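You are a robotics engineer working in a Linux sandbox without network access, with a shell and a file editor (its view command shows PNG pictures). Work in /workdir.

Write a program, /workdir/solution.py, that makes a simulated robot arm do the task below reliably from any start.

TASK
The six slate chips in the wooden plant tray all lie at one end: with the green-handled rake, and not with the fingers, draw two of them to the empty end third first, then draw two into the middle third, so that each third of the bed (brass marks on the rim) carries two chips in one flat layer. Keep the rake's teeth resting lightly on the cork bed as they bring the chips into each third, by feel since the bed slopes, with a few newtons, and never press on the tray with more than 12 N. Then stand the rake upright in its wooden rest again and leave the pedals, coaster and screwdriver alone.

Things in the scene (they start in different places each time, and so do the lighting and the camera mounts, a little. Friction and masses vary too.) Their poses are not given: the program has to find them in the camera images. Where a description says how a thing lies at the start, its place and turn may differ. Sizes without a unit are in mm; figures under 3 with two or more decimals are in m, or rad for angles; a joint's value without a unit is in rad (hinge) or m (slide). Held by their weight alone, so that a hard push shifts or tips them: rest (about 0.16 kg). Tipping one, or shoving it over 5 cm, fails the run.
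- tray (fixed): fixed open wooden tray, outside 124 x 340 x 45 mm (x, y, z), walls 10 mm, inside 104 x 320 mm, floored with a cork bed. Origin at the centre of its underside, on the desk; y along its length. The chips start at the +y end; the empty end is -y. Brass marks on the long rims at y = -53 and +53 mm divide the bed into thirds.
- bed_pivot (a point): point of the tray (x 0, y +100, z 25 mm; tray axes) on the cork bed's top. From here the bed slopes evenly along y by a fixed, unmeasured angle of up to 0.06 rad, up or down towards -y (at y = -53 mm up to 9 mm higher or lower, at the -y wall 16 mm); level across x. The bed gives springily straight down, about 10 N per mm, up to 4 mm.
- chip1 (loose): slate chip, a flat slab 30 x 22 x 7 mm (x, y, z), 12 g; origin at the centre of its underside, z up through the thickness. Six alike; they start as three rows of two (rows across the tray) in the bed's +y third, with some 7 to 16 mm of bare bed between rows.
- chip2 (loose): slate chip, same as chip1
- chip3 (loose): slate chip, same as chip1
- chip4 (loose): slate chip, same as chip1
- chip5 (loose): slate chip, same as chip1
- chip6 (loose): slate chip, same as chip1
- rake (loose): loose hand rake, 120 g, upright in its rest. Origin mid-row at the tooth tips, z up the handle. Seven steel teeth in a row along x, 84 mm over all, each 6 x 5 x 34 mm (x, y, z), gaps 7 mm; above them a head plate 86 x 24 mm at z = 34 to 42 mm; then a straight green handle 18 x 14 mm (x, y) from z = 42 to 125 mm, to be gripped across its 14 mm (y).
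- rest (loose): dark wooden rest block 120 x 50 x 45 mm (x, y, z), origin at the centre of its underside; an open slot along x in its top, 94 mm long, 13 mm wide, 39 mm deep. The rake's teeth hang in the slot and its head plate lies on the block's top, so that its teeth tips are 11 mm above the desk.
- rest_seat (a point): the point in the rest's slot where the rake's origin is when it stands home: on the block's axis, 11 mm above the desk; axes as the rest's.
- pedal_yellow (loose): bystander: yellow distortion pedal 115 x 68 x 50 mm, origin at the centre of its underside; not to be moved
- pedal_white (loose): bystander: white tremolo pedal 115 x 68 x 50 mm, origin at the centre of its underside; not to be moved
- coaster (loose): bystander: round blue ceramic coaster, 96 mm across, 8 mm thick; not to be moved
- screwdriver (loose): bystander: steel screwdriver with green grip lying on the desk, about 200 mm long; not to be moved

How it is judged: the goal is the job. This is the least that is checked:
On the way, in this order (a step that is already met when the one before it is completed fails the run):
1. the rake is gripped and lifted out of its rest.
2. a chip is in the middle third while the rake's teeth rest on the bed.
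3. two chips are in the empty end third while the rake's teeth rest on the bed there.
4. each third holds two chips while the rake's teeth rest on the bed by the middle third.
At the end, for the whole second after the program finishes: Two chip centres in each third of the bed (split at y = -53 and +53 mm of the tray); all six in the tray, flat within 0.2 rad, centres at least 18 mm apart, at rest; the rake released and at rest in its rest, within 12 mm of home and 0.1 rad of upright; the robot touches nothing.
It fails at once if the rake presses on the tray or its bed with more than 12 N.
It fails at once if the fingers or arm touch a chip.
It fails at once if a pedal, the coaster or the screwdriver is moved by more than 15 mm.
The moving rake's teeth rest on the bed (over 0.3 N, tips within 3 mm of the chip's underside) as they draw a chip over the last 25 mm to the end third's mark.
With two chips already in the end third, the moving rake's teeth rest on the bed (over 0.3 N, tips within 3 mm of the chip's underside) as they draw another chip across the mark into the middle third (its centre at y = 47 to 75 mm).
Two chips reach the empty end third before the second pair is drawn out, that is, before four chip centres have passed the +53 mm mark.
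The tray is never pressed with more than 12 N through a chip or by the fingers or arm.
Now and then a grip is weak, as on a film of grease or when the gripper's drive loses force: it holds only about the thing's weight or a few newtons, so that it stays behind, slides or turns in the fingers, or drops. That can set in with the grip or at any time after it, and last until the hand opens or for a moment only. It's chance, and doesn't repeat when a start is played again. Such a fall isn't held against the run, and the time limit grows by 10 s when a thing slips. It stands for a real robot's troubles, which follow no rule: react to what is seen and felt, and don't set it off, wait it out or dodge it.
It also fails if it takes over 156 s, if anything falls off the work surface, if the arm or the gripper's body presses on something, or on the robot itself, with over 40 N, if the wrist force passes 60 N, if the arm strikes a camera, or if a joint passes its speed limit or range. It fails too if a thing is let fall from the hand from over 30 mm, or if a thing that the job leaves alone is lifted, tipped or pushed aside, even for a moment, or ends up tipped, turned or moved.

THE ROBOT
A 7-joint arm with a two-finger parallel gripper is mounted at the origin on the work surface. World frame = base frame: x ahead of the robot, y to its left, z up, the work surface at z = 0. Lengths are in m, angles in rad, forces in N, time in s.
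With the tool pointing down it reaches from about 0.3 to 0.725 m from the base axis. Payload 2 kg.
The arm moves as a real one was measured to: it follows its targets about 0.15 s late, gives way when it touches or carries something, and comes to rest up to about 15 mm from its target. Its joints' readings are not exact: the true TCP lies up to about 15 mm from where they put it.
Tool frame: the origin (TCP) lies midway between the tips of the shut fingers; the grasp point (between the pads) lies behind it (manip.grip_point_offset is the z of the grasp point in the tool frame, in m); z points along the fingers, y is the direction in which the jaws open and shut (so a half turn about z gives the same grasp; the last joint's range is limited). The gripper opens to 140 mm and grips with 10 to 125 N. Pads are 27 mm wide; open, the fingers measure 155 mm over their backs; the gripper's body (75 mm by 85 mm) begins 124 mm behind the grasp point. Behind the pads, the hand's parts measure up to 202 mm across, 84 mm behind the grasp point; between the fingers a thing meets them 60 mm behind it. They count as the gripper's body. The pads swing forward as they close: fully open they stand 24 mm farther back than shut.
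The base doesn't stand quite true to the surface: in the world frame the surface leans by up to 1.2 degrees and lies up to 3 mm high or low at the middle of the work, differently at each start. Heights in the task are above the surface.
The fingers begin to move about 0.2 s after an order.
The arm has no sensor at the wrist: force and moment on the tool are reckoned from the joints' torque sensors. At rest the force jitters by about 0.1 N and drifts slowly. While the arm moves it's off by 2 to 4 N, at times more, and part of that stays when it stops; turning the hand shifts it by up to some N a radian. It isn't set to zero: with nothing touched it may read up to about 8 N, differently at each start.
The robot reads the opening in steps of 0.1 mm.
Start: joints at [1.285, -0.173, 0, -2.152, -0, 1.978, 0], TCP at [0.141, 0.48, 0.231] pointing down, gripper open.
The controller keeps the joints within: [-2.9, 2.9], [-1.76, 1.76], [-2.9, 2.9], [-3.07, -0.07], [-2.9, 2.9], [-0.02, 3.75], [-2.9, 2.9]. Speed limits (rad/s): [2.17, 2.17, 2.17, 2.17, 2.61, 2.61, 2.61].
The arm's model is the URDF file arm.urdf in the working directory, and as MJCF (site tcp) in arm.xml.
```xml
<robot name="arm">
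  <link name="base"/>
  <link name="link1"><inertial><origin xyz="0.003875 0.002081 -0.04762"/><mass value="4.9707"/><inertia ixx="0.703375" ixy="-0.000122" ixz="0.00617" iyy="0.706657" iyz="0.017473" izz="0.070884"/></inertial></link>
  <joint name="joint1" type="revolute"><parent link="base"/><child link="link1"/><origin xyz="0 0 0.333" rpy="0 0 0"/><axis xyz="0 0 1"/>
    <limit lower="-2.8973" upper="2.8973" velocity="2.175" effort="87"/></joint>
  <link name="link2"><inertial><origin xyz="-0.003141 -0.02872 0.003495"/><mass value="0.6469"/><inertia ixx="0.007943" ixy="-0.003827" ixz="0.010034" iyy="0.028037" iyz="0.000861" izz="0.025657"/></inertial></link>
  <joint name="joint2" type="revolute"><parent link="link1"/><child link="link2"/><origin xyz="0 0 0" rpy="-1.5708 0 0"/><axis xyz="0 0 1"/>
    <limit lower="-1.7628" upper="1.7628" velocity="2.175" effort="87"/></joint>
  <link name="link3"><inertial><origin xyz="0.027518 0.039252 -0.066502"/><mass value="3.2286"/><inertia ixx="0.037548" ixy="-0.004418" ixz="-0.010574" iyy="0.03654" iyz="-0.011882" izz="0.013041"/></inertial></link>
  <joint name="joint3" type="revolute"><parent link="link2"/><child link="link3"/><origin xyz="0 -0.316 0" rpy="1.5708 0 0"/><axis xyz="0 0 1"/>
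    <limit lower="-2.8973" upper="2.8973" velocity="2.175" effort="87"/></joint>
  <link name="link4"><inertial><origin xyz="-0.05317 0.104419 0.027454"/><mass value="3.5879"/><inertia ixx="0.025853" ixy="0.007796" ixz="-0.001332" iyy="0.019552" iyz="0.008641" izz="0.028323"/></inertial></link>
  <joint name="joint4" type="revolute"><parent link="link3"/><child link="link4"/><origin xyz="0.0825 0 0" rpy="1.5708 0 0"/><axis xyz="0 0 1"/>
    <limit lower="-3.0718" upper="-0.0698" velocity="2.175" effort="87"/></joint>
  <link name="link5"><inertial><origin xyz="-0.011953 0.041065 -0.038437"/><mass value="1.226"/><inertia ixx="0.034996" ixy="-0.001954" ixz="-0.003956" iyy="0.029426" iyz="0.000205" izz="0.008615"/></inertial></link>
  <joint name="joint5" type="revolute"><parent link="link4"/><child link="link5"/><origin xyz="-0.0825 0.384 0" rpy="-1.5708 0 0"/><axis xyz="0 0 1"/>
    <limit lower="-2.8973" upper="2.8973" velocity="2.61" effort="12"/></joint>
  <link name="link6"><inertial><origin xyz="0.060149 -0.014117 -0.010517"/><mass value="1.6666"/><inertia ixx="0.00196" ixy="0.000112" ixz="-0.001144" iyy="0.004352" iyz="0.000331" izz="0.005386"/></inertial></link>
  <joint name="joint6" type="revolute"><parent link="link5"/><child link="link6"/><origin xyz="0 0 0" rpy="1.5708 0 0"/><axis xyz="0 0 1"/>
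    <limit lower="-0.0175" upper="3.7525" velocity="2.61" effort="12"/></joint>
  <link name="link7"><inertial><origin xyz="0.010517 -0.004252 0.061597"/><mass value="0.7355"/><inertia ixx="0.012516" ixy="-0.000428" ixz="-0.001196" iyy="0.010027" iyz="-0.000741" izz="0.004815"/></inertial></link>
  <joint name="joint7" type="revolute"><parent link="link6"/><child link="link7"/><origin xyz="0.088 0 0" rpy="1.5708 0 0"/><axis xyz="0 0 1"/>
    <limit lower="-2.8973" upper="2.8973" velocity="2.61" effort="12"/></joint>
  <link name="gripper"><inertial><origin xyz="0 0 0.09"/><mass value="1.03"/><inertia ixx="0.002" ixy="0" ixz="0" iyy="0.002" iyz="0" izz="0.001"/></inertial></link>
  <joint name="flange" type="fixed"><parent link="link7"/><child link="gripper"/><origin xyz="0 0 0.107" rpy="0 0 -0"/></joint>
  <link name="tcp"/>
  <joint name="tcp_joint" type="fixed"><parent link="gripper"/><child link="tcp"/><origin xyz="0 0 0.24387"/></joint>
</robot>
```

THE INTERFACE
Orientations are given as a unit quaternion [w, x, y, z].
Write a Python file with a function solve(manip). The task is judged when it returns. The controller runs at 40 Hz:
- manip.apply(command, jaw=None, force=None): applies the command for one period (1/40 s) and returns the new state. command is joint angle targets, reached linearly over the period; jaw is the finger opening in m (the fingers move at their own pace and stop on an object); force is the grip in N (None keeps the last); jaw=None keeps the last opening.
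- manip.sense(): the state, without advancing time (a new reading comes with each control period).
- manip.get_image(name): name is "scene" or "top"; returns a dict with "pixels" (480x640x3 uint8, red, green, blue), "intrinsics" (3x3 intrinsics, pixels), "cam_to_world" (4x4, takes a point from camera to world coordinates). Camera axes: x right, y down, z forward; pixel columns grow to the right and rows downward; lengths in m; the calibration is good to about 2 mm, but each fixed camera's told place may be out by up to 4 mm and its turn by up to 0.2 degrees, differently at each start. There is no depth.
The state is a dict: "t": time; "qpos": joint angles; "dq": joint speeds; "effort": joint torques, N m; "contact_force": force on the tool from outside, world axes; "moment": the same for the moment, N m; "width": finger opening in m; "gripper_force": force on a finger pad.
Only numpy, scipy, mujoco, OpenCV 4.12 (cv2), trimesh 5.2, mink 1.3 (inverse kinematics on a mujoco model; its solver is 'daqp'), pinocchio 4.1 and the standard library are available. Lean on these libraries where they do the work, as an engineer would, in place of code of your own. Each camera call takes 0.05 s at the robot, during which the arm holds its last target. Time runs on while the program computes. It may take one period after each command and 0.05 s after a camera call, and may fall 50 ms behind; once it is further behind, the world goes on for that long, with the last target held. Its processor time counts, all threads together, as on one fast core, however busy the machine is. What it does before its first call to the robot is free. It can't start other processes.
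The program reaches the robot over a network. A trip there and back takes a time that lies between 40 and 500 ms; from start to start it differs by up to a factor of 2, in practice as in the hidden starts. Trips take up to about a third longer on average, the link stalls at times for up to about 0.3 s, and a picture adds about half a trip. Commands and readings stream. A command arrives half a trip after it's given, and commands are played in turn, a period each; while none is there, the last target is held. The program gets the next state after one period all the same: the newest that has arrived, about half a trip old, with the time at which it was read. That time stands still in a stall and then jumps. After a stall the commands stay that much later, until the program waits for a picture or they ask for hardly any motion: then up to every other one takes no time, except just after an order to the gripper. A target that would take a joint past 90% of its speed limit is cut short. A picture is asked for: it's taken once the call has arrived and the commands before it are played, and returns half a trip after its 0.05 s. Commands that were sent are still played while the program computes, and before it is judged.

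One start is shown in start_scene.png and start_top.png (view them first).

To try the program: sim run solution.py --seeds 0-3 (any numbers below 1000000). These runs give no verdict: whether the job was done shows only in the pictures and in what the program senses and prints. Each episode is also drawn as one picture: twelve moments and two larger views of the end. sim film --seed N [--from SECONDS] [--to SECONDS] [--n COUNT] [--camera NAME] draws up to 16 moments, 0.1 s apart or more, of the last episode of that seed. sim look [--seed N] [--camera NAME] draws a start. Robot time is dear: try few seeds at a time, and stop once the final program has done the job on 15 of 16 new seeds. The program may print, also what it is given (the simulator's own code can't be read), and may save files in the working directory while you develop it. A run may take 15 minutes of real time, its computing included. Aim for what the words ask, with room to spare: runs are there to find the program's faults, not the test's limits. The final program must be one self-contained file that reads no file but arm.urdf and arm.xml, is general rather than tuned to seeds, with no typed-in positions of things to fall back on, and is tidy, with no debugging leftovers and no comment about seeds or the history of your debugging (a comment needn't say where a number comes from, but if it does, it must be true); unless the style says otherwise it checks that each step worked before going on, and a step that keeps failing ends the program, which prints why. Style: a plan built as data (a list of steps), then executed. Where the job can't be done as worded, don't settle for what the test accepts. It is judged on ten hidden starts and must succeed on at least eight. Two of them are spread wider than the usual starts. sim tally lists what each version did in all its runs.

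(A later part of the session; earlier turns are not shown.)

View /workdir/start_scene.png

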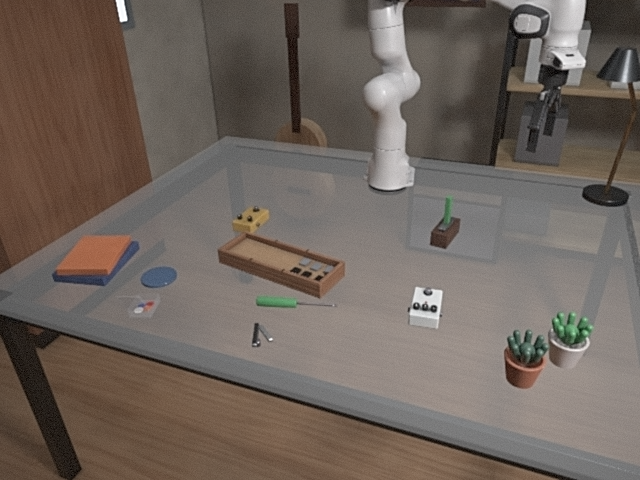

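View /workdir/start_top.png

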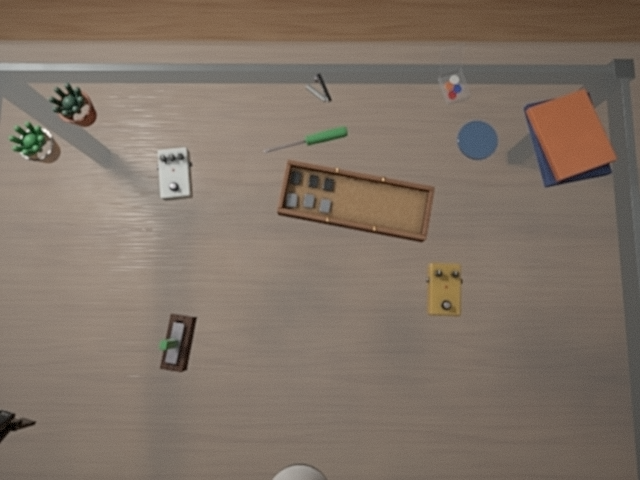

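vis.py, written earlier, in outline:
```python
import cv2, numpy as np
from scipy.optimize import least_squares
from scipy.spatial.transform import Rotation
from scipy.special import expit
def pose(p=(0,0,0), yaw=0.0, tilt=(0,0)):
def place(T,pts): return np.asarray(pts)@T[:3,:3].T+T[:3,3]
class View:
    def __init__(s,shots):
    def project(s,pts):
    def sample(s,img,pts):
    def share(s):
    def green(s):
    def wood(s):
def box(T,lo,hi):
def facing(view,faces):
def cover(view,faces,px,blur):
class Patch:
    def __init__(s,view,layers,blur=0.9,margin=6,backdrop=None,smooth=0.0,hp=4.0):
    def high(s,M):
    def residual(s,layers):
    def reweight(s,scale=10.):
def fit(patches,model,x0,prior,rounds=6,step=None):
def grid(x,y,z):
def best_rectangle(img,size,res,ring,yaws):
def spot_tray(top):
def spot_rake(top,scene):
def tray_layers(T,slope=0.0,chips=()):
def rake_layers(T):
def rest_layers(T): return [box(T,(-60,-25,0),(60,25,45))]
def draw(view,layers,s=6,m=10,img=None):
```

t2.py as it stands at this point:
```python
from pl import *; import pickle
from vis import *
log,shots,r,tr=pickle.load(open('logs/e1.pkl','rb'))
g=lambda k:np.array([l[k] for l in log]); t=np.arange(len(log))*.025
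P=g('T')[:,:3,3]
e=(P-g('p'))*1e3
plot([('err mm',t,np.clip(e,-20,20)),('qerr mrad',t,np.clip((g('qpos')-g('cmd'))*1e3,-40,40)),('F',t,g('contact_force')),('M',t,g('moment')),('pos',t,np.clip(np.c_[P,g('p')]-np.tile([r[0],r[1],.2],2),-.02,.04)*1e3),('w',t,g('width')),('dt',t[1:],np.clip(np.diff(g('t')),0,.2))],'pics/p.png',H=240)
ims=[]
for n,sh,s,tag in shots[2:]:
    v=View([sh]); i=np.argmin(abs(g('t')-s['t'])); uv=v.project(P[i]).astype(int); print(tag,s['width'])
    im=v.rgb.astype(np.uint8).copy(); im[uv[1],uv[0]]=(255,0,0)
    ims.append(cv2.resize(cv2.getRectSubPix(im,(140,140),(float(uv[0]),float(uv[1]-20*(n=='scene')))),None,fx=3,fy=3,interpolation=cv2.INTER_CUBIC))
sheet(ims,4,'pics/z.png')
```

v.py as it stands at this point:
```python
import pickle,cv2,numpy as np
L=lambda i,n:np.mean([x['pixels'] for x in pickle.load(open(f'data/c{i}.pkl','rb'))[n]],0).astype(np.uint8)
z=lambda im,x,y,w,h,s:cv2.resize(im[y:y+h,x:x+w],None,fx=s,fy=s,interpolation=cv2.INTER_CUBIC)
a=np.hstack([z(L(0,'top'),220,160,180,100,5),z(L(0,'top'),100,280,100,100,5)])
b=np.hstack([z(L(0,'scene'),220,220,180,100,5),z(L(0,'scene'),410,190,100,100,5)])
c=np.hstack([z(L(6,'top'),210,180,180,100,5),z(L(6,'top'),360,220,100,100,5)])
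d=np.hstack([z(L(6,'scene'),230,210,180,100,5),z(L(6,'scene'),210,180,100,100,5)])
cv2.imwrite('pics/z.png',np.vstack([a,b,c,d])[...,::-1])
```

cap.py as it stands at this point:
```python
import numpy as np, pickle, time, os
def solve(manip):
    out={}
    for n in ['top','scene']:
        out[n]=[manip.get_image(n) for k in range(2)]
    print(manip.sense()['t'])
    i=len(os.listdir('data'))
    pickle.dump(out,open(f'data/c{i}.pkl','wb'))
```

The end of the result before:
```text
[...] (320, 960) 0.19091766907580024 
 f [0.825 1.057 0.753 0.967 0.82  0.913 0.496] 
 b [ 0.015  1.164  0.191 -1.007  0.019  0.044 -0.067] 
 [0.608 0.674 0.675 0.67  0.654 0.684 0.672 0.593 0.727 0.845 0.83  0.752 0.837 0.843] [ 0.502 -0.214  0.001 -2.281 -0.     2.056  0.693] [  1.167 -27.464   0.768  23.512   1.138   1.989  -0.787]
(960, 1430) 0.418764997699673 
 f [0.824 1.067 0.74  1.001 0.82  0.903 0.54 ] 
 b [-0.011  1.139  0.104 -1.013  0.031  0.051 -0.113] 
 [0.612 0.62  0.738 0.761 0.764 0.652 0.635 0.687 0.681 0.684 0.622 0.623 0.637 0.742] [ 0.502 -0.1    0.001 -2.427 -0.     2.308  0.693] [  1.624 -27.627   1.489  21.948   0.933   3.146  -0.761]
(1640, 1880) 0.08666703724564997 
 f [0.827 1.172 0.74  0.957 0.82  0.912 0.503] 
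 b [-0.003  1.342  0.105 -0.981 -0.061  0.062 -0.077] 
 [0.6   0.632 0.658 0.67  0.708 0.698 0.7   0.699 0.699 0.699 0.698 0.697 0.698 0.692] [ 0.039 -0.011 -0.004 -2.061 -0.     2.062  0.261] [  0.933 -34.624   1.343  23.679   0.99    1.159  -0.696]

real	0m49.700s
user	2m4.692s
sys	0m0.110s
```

```bash
cd /workdir; cat >> vis.py <<'E'

def finger_layers(T,width,view):
    w=width/MM/2; th=np.arcsin((w-5)/100); tip=-100*(1-np.cos(th))
    L=[]
    for s in (0,np.pi):
        F=T@pose(yaw=s)
        pad=box(F,(-13.5,w,tip-65),(13.5,w+7.5,tip))
        link=box(F@pose(np.array([0,w+25,tip-72])*MM,0,(-th,0)),(-13.5,-6,-100),(13.5,6,0))
        L+=[pad,link]
    return L
E
cat > t4.py <<'E'
from vis import *; import pickle
exec(open('rob.py').read())
log,shots,r,tr=pickle.load(open('logs/e1.pkl','rb'))
class M: sense=lambda s:log[0]
a=Arm(M()); ims=[]
for n,sh,s,tag in shots[2:4]+shots[4:6]+shots[8:10]:
    v=View([sh]); T=a.fk(s['qpos']); T[:3,3]+=[-0.004,0.011,0]
    ims.append(draw(v,finger_layers(T,s['width'],v),7,14))
sheet(ims[::2]+ims[1::2],3,'pics/z.png')
E
python t4.py
```

View /workdir/pics/z.png

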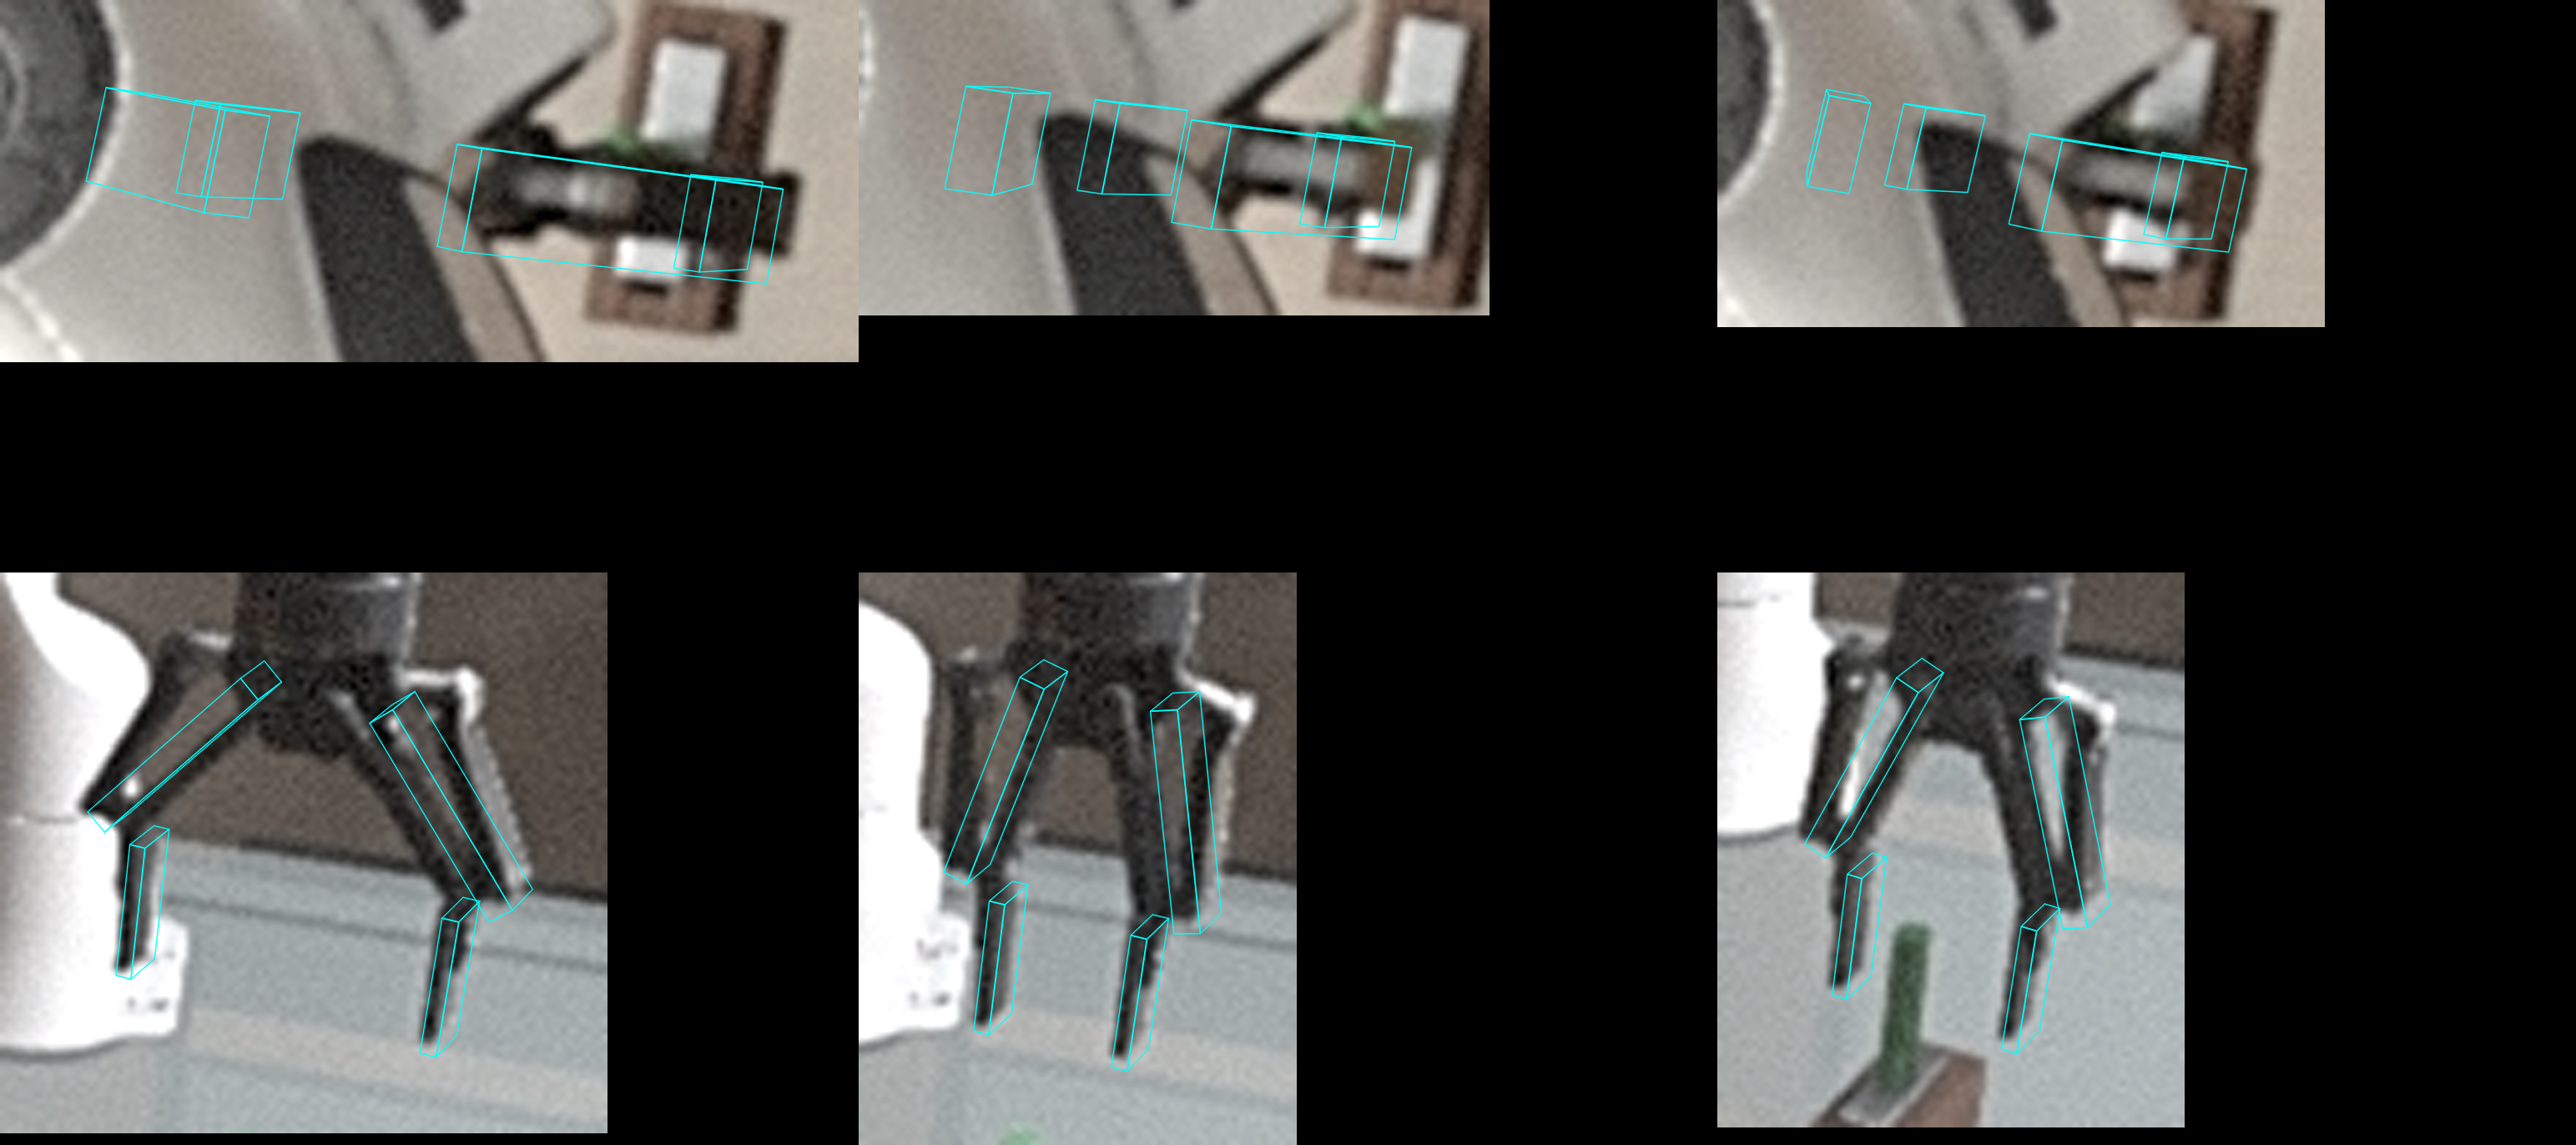

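```bash
cd /workdir; cat > p1_head.py <<'E'
"""Rake two chips into each third of the tray, then stand the rake in its rest again.

Seeing:  box models of the tray, chips, rest, rake and finger pads are fitted to the pictures.
Knowing: a Kalman filter holds the joint readings' errors, the rake's place in the hand and the
         bed's slope; pictures and touches update it.
Moving:  the arm is a spring with joint friction, so each target is offset by the torque needed.
Doing:   PLAN, at the end of the file, lists the steps; each is checked before the next begins.
"""
import cv2
import mink
import mujoco
import numpy as np
from scipy.spatial.transform import Rotation

cv2.setNumThreads(1)

MM = 1e-3
DT = 0.025
UP = np.array([0.0, 0.0, 1.0])

# Geometry from the task, m.
MARK = 0.053                    # the brass marks, either side of the tray's centre
PIVOT_Y, PIVOT_Z = 0.100, 0.025
CHIP_HALF = np.array([0.015, 0.011])
CHIP_HEIGHT = 0.007
TOOTH_HALF = 0.0025
ROW_HALF = 0.042
HANDLE_WIDTH = 0.014
SEAT_Z = 0.011
BED_STIFFNESS = 1e4             # N/m
RAKE_WEIGHT = 1.18              # N

GRIP_HEIGHT = 0.062             # fingertips above the teeth's tips
GRIP_FORCE = 60.0               # N
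PRESS = 4.0                     # N, teeth on the bed


class Failed(Exception):
    """A step did not work; it may be tried again."""


# ---------------------------------------------------------------- geometry

def pose(p=(0, 0, 0), yaw=0.0, roll=0.0, pitch=0.0):
    T = np.eye(4)
    T[:3, :3] = Rotation.from_euler("xyz", [roll, pitch, yaw]).as_matrix()
    T[:3, 3] = p
    return T


def place(T, points):
    return np.asarray(points) @ T[:3, :3].T + T[:3, 3]


def between(A, B):
    """B in the frame A."""
    return np.linalg.solve(A, B)


def angles(T):
    """Roll, pitch, yaw."""
    return Rotation.from_matrix(T[:3, :3]).as_euler("xyz")


def facing_ahead(T):
    """T, or T after a half turn, whichever has its x axis pointing away from the robot."""
    return T if T[0, 0] >= 0 else T @ pose(yaw=np.pi)


def grid(xs, ys, z):
    X, Y = np.meshgrid(xs, ys, indexing="ij")
    return np.stack([X, Y, np.full_like(X, z)], -1)


def jacobian(f, x, step=2e-4):
    r = f(x)
    return r, np.stack([(f(x + step * e) - r) / step for e in np.eye(len(x))], 1).astype(float)


# ---------------------------------------------------------------- box models (sizes in mm)
# A model is a list of layers, nearest the camera first; a layer is an array of quadrilaterals.

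def box(T, lo, hi):
    """Faces -x, +x, -y, +y, bottom, top; each counter-clockwise seen from outside."""
    corners = [[x, y, z] for x in (lo[0], hi[0]) for y in (lo[1], hi[1]) for z in (lo[2], hi[2])]
    order = [[0, 1, 3, 2], [4, 6, 7, 5], [0, 4, 5, 1], [2, 3, 7, 6], [0, 2, 6, 4], [1, 5, 7, 3]]
    return place(T, np.array(corners) * MM)[order]


def bed_frame(tray, slope):
    """The tray's frame, raised and tipped so that z = 0 is the top of the bed."""
    return tray @ pose((0, 0, PIVOT_Z - slope * PIVOT_Y), roll=slope)


def tray_block(tray):
    return box(tray, (-62, -170, 0), (62, 170, 45))


def tray_shell(tray):
    rims = [((-62, -170, 0), (-52, 170, 45)), ((52, -170, 0), (62, 170, 45)),
            ((-52, -170, 0), (52, -160, 45)), ((-52, 160, 0), (52, 170, 45))]
    return np.concatenate([tray_block(tray)[:4]] + [box(tray, *rim)[5:] for rim in rims])


def chip_box(bed, chip):
    return box(bed @ pose((chip[0], chip[1], 0), chip[2]), (-15, -11, 0), (15, 11, 7))


def tray_model(tray, slope, chips=()):
    bed = bed_frame(tray, slope)
    floor = box(bed, (-52, -160, -1), (52, 160, 0))[5:]
    walls = box(tray, (-52, -160, 0), (52, 160, 45))[:4, ::-1]
    return [tray_shell(tray)] + [chip_box(bed, chip) for chip in chips] + [floor, walls]


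def rest_model(rest):
    return [box(rest, (-60, -25, 0), (60, 25, 45))]


def rake_model(rake):
    """Handle, head plate, row of teeth."""
    return [box(rake, (-9, -7, 42), (9, 7, 125)), box(rake, (-43, -12, 34), (43, 12, 42)),
            box(rake, (-42, -2.5, 0), (42, 2.5, 34))]


def pad_model(hand, width, eye, length=65):
    """The two finger pads, the one nearer to the eye first. They swing on 100 mm links."""
    half = width / MM / 2
    tip = 100 - np.sqrt(100 ** 2 - (half - 5) ** 2)
    pads = [box(hand, (-13.5, y, tip), (13.5, y + 7.5, tip + length)) for y in (half, -half - 7.5)]
    return pads if (eye - hand[:3, 3]) @ hand[:3, 1] > 0 else pads[::-1]

E
cat > p2_vis.py <<'E'

# ---------------------------------------------------------------- fitting models to pictures

class View:
    """A picture with its camera."""

    def __init__(self, rgb, intrinsics, camera):
        self.rgb, self.intrinsics, self.camera = rgb, intrinsics, camera
        self.eye = camera[:3, 3]

    def moved(self, correction):
        return View(self.rgb, self.intrinsics, self.camera @ correction)

    def project(self, points):
        c = (points - self.eye) @ self.camera[:3, :3]
        return c[..., :2] / c[..., 2:] * np.diag(self.intrinsics)[:2] + self.intrinsics[:2, 2]

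    def sample(self, image, points):
        uv = self.project(points).astype(np.float32)
        return cv2.remap(image, uv[..., 0], uv[..., 1], cv2.INTER_LINEAR)

    def shares(self):
        rgb = cv2.GaussianBlur(self.rgb, (0, 0), 0.7)
        return cv2.split(rgb / (rgb.sum(2, keepdims=True) + 20))

    def greenness(self):
        r, g, b = self.shares()
        return np.clip((g - np.maximum(r, b)) / 0.1, 0, 1)

    def woodness(self):
        r, _, b = self.shares()
        return r - b

    def front(self, faces):
        """Which faces are turned to the camera."""
        normals = np.cross(faces[:, 1] - faces[:, 0], faces[:, 2] - faces[:, 1])
        return np.einsum("ij,ij->i", normals, self.eye - faces[:, 0]) > 0

    def cover(self, faces, pixels, blur):
        """The share of each pixel that each face covers in a picture blurred by so many pixels."""
        uv = self.project(faces)
        edges = np.roll(uv, -1, 1) - uv
        inward = np.stack([edges[..., 1], -edges[..., 0]], -1)
        inward *= 0.85 / blur / (np.linalg.norm(inward, axis=-1, keepdims=True) + 1e-9)
        offset = (inward * uv).sum(-1, keepdims=True)
        s = np.tanh(inward.astype(np.float32) @ pixels - offset.astype(np.float32))
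        return 0.25 * np.clip(s[:, 0] + s[:, 2], 0, 2) * np.clip(s[:, 1] + s[:, 3], 0, 2)

    def silhouette(self, layers):
        mask = np.zeros(self.rgb.shape[:2], np.uint8)
        for face in np.concatenate(layers):
            cv2.fillConvexPoly(mask, np.round(self.project(face) * 16).astype(np.int32), 1, shift=4)
        return mask


class Patch:
    """The part of a picture around a model. Face colours are solved for, so lighting is free.

    With shades given, each layer has one colour, and its faces show it in those proportions.
    """

    def __init__(self, view, layers, image=None, backdrop=None, focus=None, hidden=None,
                 smooth=0.0, shades=None):
        image = view.rgb if image is None else image
        reach = 2 * int(4 + smooth) + 1
        mask = cv2.dilate(view.silhouette(focus or layers), np.ones((reach, reach), np.uint8))
        if hidden:
            mask[view.silhouette(hidden) > 0] = 0
        u, v, w, h = cv2.boundingRect(mask)
        if min(w, h) < 4:
            raise Failed("what should be looked at is out of the picture")
        cut = np.s_[v:v + h, u:u + w]

        def crop(picture):
            picture = cv2.GaussianBlur(picture[cut], (0, 0), smooth) if smooth else picture[cut]
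            return picture.reshape(h * w, -1)

        self.shape, self.blur, self.shades = (h, w), np.hypot(0.9, smooth), shades
        self.pixels = np.mgrid[cut][::-1].reshape(2, -1).astype(np.float32)
        self.image = crop(image)
        self.backdrop = None if backdrop is None else crop(backdrop)
        self.fronts = [view.front(layer) for layer in layers]
        self.mask = mask[cut].reshape(-1, 1).astype(np.float32)
        self.weight = self.mask

    def detail(self, columns):
        """Without the slow changes of light and shade."""
        image = np.ascontiguousarray(columns).reshape(*self.shape, -1)
        return (image - cv2.blur(image, (9, 9)).reshape(image.shape)).reshape(columns.shape)

    def misfit(self, view, layers):
        clear = np.ones(self.pixels.shape[1], np.float32)
        columns = []
        for layer, front in zip(layers, self.fronts):
            cover = view.cover(layer[front], self.pixels, self.blur)
            shown = cover if self.shades is None else np.float32(self.shades)[None, front] @ cover
            columns.append(shown * clear)
            clear = clear * np.clip(1 - cover.sum(0), 0, 1)
        target = self.image
        if self.backdrop is not None:
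            target = target - clear[:, None] * self.backdrop
        A, target = self.detail(np.concatenate(columns).T), self.detail(target)
        B = (A * self.weight).T
        colours = np.linalg.solve(B @ A + 1e-2 * np.eye(len(B)), B @ target).astype(np.float32)
        self.error = target - A @ colours
        return (self.error * np.sqrt(self.weight)).ravel()

    def reweigh(self):
        """Discount pixels that the model does not explain, such as glints and shadow edges."""
        size = np.mean(self.error ** 2, 1, keepdims=True)
        self.weight = self.mask / (1 + size / (6 * np.median(size[self.mask > 0]) + 1e-9))
        self.noise = np.sum(self.weight * size) / self.mask.sum()


def fit(patches, scenes, mean, covariance, start=None, rounds=6):
    """Robust Gauss-Newton fit with a prior; scenes(x) gives (view, layers) for each patch.

    Returns the estimate and its covariance.
    """
    shared_noise = 16  # neighbouring pixels and colour channels do not err independently
    x = np.array(mean if start is None else start, float)
    prior = np.linalg.inv(covariance)

    def misfits(x):
        return np.concatenate([patch.misfit(*scene) / np.sqrt(shared_noise * patch.noise)
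                               for patch, scene in zip(patches, scenes(x))])

    for _ in range(rounds):
        for patch, scene in zip(patches, scenes(x)):
            patch.misfit(*scene)
            patch.reweigh()
        r, J = jacobian(misfits, x)
        information = J.T @ J + prior
        step = -np.linalg.solve(information, J.T @ r + prior @ (x - mean))
        x += step
        if step @ information @ step < 0.1:
            break
    return x, np.linalg.inv(information)


def spread(*sigmas):
    return np.diag(np.square(np.hstack(sigmas)))


# ---------------------------------------------------------------- finding things

def best_rectangle(image, size, cell):
    """Contrast, centre (from the image's corner) and yaw of the brightest rectangle of a size."""
    h, w = image.shape
    inner = [int(side / cell / 2) * 2 + 1 for side in size[::-1]]
    outer = [side + 6 for side in inner]
    best = (-np.inf,)
    for yaw in np.arange(-90, 90, 2):
        turn = cv2.getRotationMatrix2D((w / 2, h / 2), -float(yaw), 1)
        turned = cv2.warpAffine(image, turn, (w, h), borderMode=cv2.BORDER_REPLICATE)
        a, b = (cv2.boxFilter(turned, -1, tuple(k), normalize=False) for k in (inner, outer))
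        ring = (b - a) / float(np.prod(outer) - np.prod(inner))
        _, contrast, _, where = cv2.minMaxLoc(a / float(np.prod(inner)) - ring)
        if contrast > best[0]:
            centre = (cv2.invertAffineTransform(turn) @ [*where, 1])[::-1] * cell
            best = contrast, centre, np.radians(yaw)
    return best


def spot_tray(top):
    """Rough x, y, yaw of the tray; the end with the grey chips is +y."""
    xs, ys = np.arange(0.1, 0.9, 0.004), np.arange(-0.6, 0.6, 0.004)
    wood = top.woodness()
    plan = top.sample(wood, grid(xs, ys, 0.04))
    contrast, centre, yaw = best_rectangle(np.clip((plan - np.median(plan)) / 0.1, 0, 1),
                                           (0.124, 0.340), 0.004)
    if contrast < 0.3:
        raise Failed("no tray in the top picture")
    x, y = centre + [xs[0], ys[0]]
    end = grid(np.linspace(-0.04, 0.04, 20), np.linspace(0.06, 0.15, 20), 0.03)
    yaw = min((yaw, yaw + np.pi), key=lambda a: top.sample(wood, place(pose((x, y, 0), a), end)).mean())
    return np.array([x, y, yaw])


def spot_rest(top, scene):
    """Rough x, y, yaw of the rest: an upright green handle in both pictures, on a dark block."""
    xs, ys = np.arange(0.0, 0.8, 0.003), np.arange(-0.7, 0.7, 0.003)
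    score = np.hypot(xs[:, None], ys) < 0.8
    for view in (top, scene):
        green = cv2.GaussianBlur(view.greenness(), (0, 0), 2)
        score = score * np.mean([view.sample(green, grid(xs, ys, z))
                                 for z in np.linspace(0.065, 0.13, 5)], 0)
    if score.max() < 0.05:
        raise Failed("no upright green handle in the pictures")
    i, j = np.unravel_index(score.argmax(), score.shape)
    near = np.arange(-0.1, 0.1, 0.002)
    plan = top.sample(top.rgb.mean(2), grid(xs[i] + near, ys[j] + near, 0.04))
    dark = cv2.morphologyEx(np.clip((1 - plan / np.median(plan)) / 0.3, 0, 1),
                            cv2.MORPH_CLOSE, np.ones((15, 15)))
    return np.array([xs[i], ys[j], best_rectangle(dark, (0.120, 0.052), 0.002)[2]])


def slateness(view, bed):
    """Zero on cork, in light or shade, and positive on grey slate."""
    cork = view.sample(view.rgb, place(bed, grid(np.linspace(-0.03, 0.03, 12), np.linspace(-0.15, 0.15, 60), 0)))
    return view.rgb[..., 2] * float(np.median(cork[..., 0] / (cork[..., 2] + 1))) - view.rgb[..., 0]


def find_chips(top, tray, slope, count=6, from_y=-0.16):
    """x, y, yaw on the bed of the count clearest chips beyond from_y, in order of y."""
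    bed = bed_frame(tray, slope)
    slate = slateness(top, bed)
    xs, ys = np.arange(-0.052, 0.0521, MM), np.arange(from_y, 0.1601, MM)
    grey = slate / (top.rgb[..., 2] + 15)
    plan = top.sample(grey, place(bed, grid(xs, ys, CHIP_HEIGHT)))
    score = cv2.blur(plan, (21, 27), borderType=cv2.BORDER_CONSTANT)
    rough, strongest = [], score.max()
    for _ in range(count):
        i, j = np.unravel_index(score.argmax(), score.shape)
        if score[i, j] < max(0.4 * strongest, 0.15):
            raise Failed(f"only {len(rough)} of {count} chips can be seen")
        rough.append([xs[i], ys[j], 0.0])
        score[max(i - 24, 0):i + 25, max(j - 20, 0):j + 21] = 0
    chips = np.array(rough)
    for smooth in (1.5, 0.0):
        for k in range(count):
            others = [chip_box(bed, c) for c in np.delete(chips, k, 0)
                      if np.hypot(*(c - chips[k])[:2]) < 0.06]

            def scenes(x):
                return [(top, [chip_box(bed, x)] + others)]

            patch = Patch(*scenes(chips[k])[0], image=slate, focus=[chip_box(bed, chips[k])],
                          smooth=smooth, shades=[0.5] * 5 + [1])
            chips[k], _ = fit([patch], scenes, chips[k], spread(0.004, 0.004, 0.4), rounds=4)
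    return chips[np.argsort(chips[:, 1])]


def camera_error(x):
    return pose(x[:3], x[5], x[3], x[4])


def survey(top, scene):
    """Poses of the tray and the rest, and the correction that squares the scene camera with the top one."""
    def unpack(x):
        desk = pose((x[0], x[1], 0), roll=x[7], pitch=x[8])
        tray, rest = desk @ pose(yaw=x[2]), desk @ pose((x[4] - x[0], x[5] - x[1], 0), x[6])
        return tray, rest, camera_error(x[9:])

    def scenes(x, chips=(), outline=False):
        tray, rest, correction = unpack(x)
        models = ([tray_block(tray)] if outline else tray_model(tray, x[3], chips),
                  rake_model(rest @ pose(SEAT_Z * UP))[:2] + rest_model(rest))
        return [(view, model) for view in (top, scene.moved(correction)) for model in models]

    mean = np.r_[spot_tray(top), 0, spot_rest(top, scene), np.zeros(8)]
    prior = spread(0.02, 0.02, 0.1, 0.04, 0.02, 0.02, 0.1, [0.012] * 2, [0.004] * 3, [0.003] * 3)
    x = mean
    for smooth in (2.5, 1.0):
        patches = [Patch(view, model, smooth=smooth) if k % 2 else
                   Patch(view, model, image=view.woodness(), smooth=smooth, shades=[1] * 6)
                   for k, (view, model) in enumerate(scenes(x, outline=True))]
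        x, _ = fit(patches, lambda x: scenes(x, outline=True), mean, prior, x, rounds=3)
    x, _ = fit([Patch(*s) for s in scenes(x)], scenes, mean, prior, x, rounds=5)
    return unpack(x)

E
cat > dbg.py <<'E'
import cv2,numpy as np
np.set_printoptions(precision=4,suppress=True,linewidth=170)
def draw(view,layers,s=6,m=10,img=None):
    uv=view.project(np.concatenate(layers).reshape(-1,3)); lo=np.maximum(uv.min(0)-m,0).astype(int); hi=(uv.max(0)+m).astype(int)
    im=cv2.resize(np.clip((view.rgb if img is None else img)*1.3,0,255)[lo[1]:hi[1],lo[0]:hi[0]].astype(np.uint8),None,fx=s,fy=s,interpolation=cv2.INTER_CUBIC)
    for l in layers:
        for f in l[view.front(l)]:
            cv2.polylines(im,[np.round(((view.project(f)-lo+.5)*s-.5)*16).astype(np.int32)],True,(0,255,255),1,cv2.LINE_AA,4)
    return im
def sheet(ims,n,name):
    h=max(i.shape[0] for i in ims); w=max(i.shape[1] for i in ims)
    ims=[cv2.copyMakeBorder(i,0,h-i.shape[0],0,w-i.shape[1],cv2.BORDER_CONSTANT) for i in ims]
    ims+=[ims[0]*0]*(-len(ims)%n)
    cv2.imwrite(name,np.vstack([np.hstack(ims[i:i+n]) for i in range(0,len(ims),n)])[...,::-1])
E
cat > t5.py <<'E'
exec(open('p1_head.py').read()+open('p2_vis.py').read())
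from dbg import *; import pickle,time
mk=lambda s:View(s['pixels'].astype(np.float32),s['intrinsics'],s['cam_to_world'])
ims=[]
for i in range(12):
    d=pickle.load(open(f'data/c{i}.pkl','rb'))
    for k in range(2):
        top,sc=mk(d['top'][k]),mk(d['scene'][k]); t=time.time()
        tray,rest,corr=survey(top,sc); t1=time.time(); ch=find_chips(top,tray,0); sc=sc.moved(corr); bed=bed_frame(tray,0)
        f=lambda x:[(sc,[tray_shell(tray)]+[chip_box(bed,c+[x[0],x[1],0]) for c in ch])]
        x,_=fit([Patch(*f([0,0])[0],image=slateness(sc,bed),focus=f([0,0])[0][1][1:])],f,np.zeros(2),spread(.003,.003))
        print(i,tray[:3,3],angles(tray),rest[:3,3],angles(rest)[2:],'%.2f %.2f'%(t1-t,time.time()-t1),'scene chip shift',x*1e3); print('   ',(ch*[1e3,1e3,1]).round(2).ravel())
    if i in (0,1,4,6,9,11): ims+=[draw(v,tray_model(tray,0,ch)[:-2],5,4) for v in (top,sc)]
sheet(ims,2,'pics/z.png')
E
OMP_NUM_THREADS=1 python t5.py
```

View /workdir/pics/z.png

```text
0 [ 0.6547 -0.0003  0.    ] [ 0.0062 -0.0029  0.1978] [0.3871 0.3576 0.002 ] [0.0514] 0.64 0.08 scene chip shift [-0.1258  0.3735]
    [ 26.39  66.56   0.01 -25.45  66.86   0.14  24.8  103.3    0.05 -22.16 103.59  -0.1   21.46 143.08  -0.05 -24.62 143.65   0.02]
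0 [ 0.6546 -0.0003  0.    ] [ 0.0058 -0.0015  0.1978] [0.387  0.3575 0.002 ] [0.0521] 0.57 0.07 scene chip shift [-0.1318  0.3458]
    [ 26.5   66.69   0.02 -25.42  66.79   0.14  24.82 103.53   0.03 -22.24 103.6   -0.1   21.74 142.97  -0.04 -24.68 143.66   0.02]
1 [0.5398 0.0193 0.    ] [ 0.0093  0.0178 -0.2147] [0.4142 0.225  0.0046] [-0.1491] 0.63 0.07 scene chip shift [ 0.0765 -0.0691]
    [-26.93  68.71   0.02  28.41  70.46  -0.08 -27.22 106.32   0.11  22.77 107.41  -0.37 -21.39 144.55   0.01  27.73 145.55   0.02]
1 [0.5398 0.0193 0.    ] [ 0.0092  0.0173 -0.2151] [0.4143 0.225  0.0045] [-0.1497] 0.61 0.07 scene chip shift [0.3776 0.0095]
    [-26.9   68.67   0.02  28.66  70.67  -0.05 -27.29 106.22   0.12  23.97 106.4   -0.44 -21.41 144.54   0.01  28.1  145.4    0.03]
2 [0.4485 0.0604 0.    ] [ 0.0176 -0.0069 -0.1813] [0.368  0.3322 0.0036] [0.0738] 0.57 0.08 scene chip shift [-0.1121 -0.3255]
    [-24.01  69.4   -0.07  32.25  70.66  -0.01 -23.14 104.97   0.17  31.32 108.91   0.03 -22.77 142.01  -0.06  29.35 144.42  -0.  ]
2 [0.4485 0.0604 0.    ] [ 0.0161 -0.007  -0.1811] [0.368  0.3321 0.0032] [0.0743] 0.59 0.08 scene chip shift [-0.3747 -0.5469]
    [-24.12  69.35  -0.06  32.37  70.6   -0.02 -23.17 104.87   0.17  31.15 108.6    0.03 -22.77 141.95  -0.06  29.54 144.31  -0.01]
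3 [ 0.6482 -0.099   0.    ] [-0.0017 -0.0174  0.0348] [ 0.5471  0.3702 -0.0023] [0.0655] 0.55 0.08 scene chip shift [-0.8807  0.0747]
    [-21.06  66.34   0.11  31.89  68.42  -0.13 -23.77 105.41  -0.07  32.12 107.74  -0.04 -25.14 141.99   0.06  21.21 142.12  -0.06]
3 [ 0.6482 -0.0989  0.    ] [-0.0023 -0.0173  0.0348] [ 0.5471  0.3703 -0.0025] [0.0662] 0.53 0.07 scene chip shift [-0.7877 -0.1092]
    [-20.97  66.35   0.11  31.63  68.26  -0.14 -23.85 105.34  -0.08  31.8  107.55  -0.06  21.07 141.31  -0.05 -25.2  141.88   0.06]
4 [0.5572 0.0739 0.    ] [-0.0068  0.0227 -0.1874] [ 0.5558  0.4116 -0.0008] [0.178] 0.61 0.08 scene chip shift [-0.3301  0.1151]
    [-21.3   68.35  -0.03  30.05  70.01   0.05  31.86 105.7    0.03 -22.04 106.85   0.14 -24.29 144.1    0.07  25.58 144.51   0.02]
4 [0.5572 0.0739 0.    ] [-0.0071  0.0226 -0.1876] [ 0.5559  0.4116 -0.0009] [0.178] 0.60 0.08 scene chip shift [-0.3291  0.0481]
    [-21.26  68.28  -0.03  30.29  70.01   0.04  31.58 105.51   0.01 -22.14 106.8    0.14 -24.37 144.13   0.06  25.56 144.54   0.03]
5 [0.567  0.1033 0.    ] [ 0.0195  0.0077 -0.0953] [0.4223 0.2557 0.0039] [0.008] 0.58 0.07 scene chip shift [-0.8624 -0.188 ]
    [ 28.6   68.05   0.05 -25.04  69.22   0.06 -20.98 106.36  -0.01  26.83 106.9    0.03 -24.67 142.16  -0.08  28.7  143.41  -0.03]
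5 [0.567  0.1033 0.    ] [ 0.0192  0.0075 -0.0953] [0.4223 0.2557 0.0038] [0.008] 0.57 0.08 scene chip shift [-1.0789 -0.3638]
    [ 28.43  68.02   0.07 -25.14  69.33   0.05 -21.07 106.44  -0.01  26.65 106.86   0.08 -24.79 142.11  -0.08  28.7  143.51  -0.03]
6 [0.6128 0.006  0.    ] [-0.0042  0.0242 -0.0552] [ 0.51   -0.2295  0.0032] [-0.0179] 0.55 0.09 scene chip shift [0.5728 0.8561]
    [-26.79  64.77   0.09  29.61  66.53  -0.12 -21.87 105.06  -0.13  29.38 107.63  -0.07 -23.32 143.04   0.05  22.87 143.17  -0.12]
6 [0.6127 0.006  0.    ] [-0.003   0.0249 -0.0553] [ 0.51   -0.2295  0.0029] [-0.0182] 0.56 0.09 scene chip shift [0.6827 1.08  ]
    [-26.8   64.71   0.09  31.15  66.87   0.08 -21.86 104.99  -0.13  30.2  107.9   -0.06 -23.38 143.     0.06  22.7  143.    -0.13]
7 [ 0.5198 -0.0725  0.    ] [ 0.0151  0.0042 -0.1188] [0.5115 0.2295 0.0047] [-0.181] 0.61 0.07 scene chip shift [-0.4478  0.0559]
    [-26.4   67.7   -0.14  30.9   70.88   0.09 -24.79 104.47   0.13  31.85 106.72  -0.12 -22.04 140.52   0.08  25.52 142.7   -0.03]
7 [ 0.5198 -0.0725  0.    ] [ 0.0158  0.0042 -0.119 ] [0.5114 0.2295 0.0049] [-0.181] 0.60 0.07 scene chip shift [-0.4927  0.0256]
    [-26.35  67.7   -0.13  31.21  70.66   0.09 -24.93 104.51   0.14  31.56 106.59  -0.13 -22.06 140.44   0.06  25.2  142.55  -0.03]
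8 [ 0.5606 -0.057   0.    ] [-0.0026  0.0146  0.124 ] [0.3641 0.286  0.0013] [-0.1392] 0.57 0.08 scene chip shift [-0.1062 -0.5706]
    [-26.47  67.89  -0.16  28.13  72.06   0.19 -26.06 106.85  -0.11  28.83 108.    -0.01 -24.67 143.19  -0.09  27.32 143.52   0.02]
8 [ 0.5607 -0.057   0.    ] [-0.0032  0.0143  0.1239] [0.3641 0.2861 0.001 ] [-0.1401] 0.54 0.08 scene chip shift [-0.1522 -0.4926]
    [-26.48  67.87  -0.17  28.36  72.06   0.22 -25.97 106.8   -0.1   28.09 107.51  -0.04 -24.69 143.16  -0.09  27.46 143.46   0.04]
9 [0.629  0.0123 0.    ] [0.0009 0.0048 0.1212] [0.5095 0.3216 0.0007] [-0.0047] 0.57 0.08 scene chip shift [-2.1827 -0.5269]
    [-22.54  69.87   0.11  28.91  72.31   0.03  30.83 106.64  -0.03 -21.97 107.03  -0.07  25.97 143.56  -0.04 -21.7  144.29  -0.11]
9 [0.629  0.0122 0.    ] [0.0015 0.005  0.1214] [0.5095 0.3216 0.0009] [-0.0044] 0.57 0.08 scene chip shift [-2.1482 -0.7272]
    [-22.57  70.02   0.11  28.82  72.39   0.03  30.55 106.85  -0.06 -22.2  107.21  -0.06  25.87 143.61  -0.06 -21.65 144.39  -0.11]
10 [ 0.5334 -0.0703  0.    ] [-0.0055  0.0173 -0.1573] [ 0.5728  0.2011 -0.0014] [0.1455] 0.59 0.08 scene chip shift [-0.799  -0.2448]
    [-21.77  66.52   0.    30.76  68.82  -0.03  31.79 104.81  -0.07 -22.27 106.03  -0.14 -26.13 143.4   -0.01  28.18 143.76  -0.  ]
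10 [ 0.5335 -0.0704  0.    ] [-0.0045  0.0165 -0.1573] [ 0.5726  0.2011 -0.0012] [0.1455] 0.61 0.07 scene chip shift [-1.0129 -0.5053]
    [-21.83  66.7   -0.01  30.2   68.32  -0.03  32.15 104.19  -0.13 -22.23 106.19  -0.15 -26.1  143.55  -0.02  28.29 143.69  -0.  ]
11 [ 0.6019 -0.0726  0.    ] [-0.0089  0.0038 -0.2072] [ 0.5792 -0.3258  0.0021] [-0.1782] 0.62 0.09 scene chip shift [-1.0806  2.123 ]
    [-25.89  66.84  -0.05  31.    67.78   0.03 -25.61 102.24   0.04  30.15 107.53   0.11 -21.99 139.86   0.11  26.32 142.39   0.02]
11 [ 0.602  -0.0726  0.    ] [-0.0087  0.0037 -0.2072] [ 0.5793 -0.3258  0.0021] [-0.1772] 0.61 0.09 scene chip shift [-0.9767  1.9123]
    [-25.88  66.78  -0.04  31.02  67.88   0.05 -25.71 102.23   0.04  29.92 107.59   0.12 -21.98 139.82   0.1   26.07 142.38   0.03]
```

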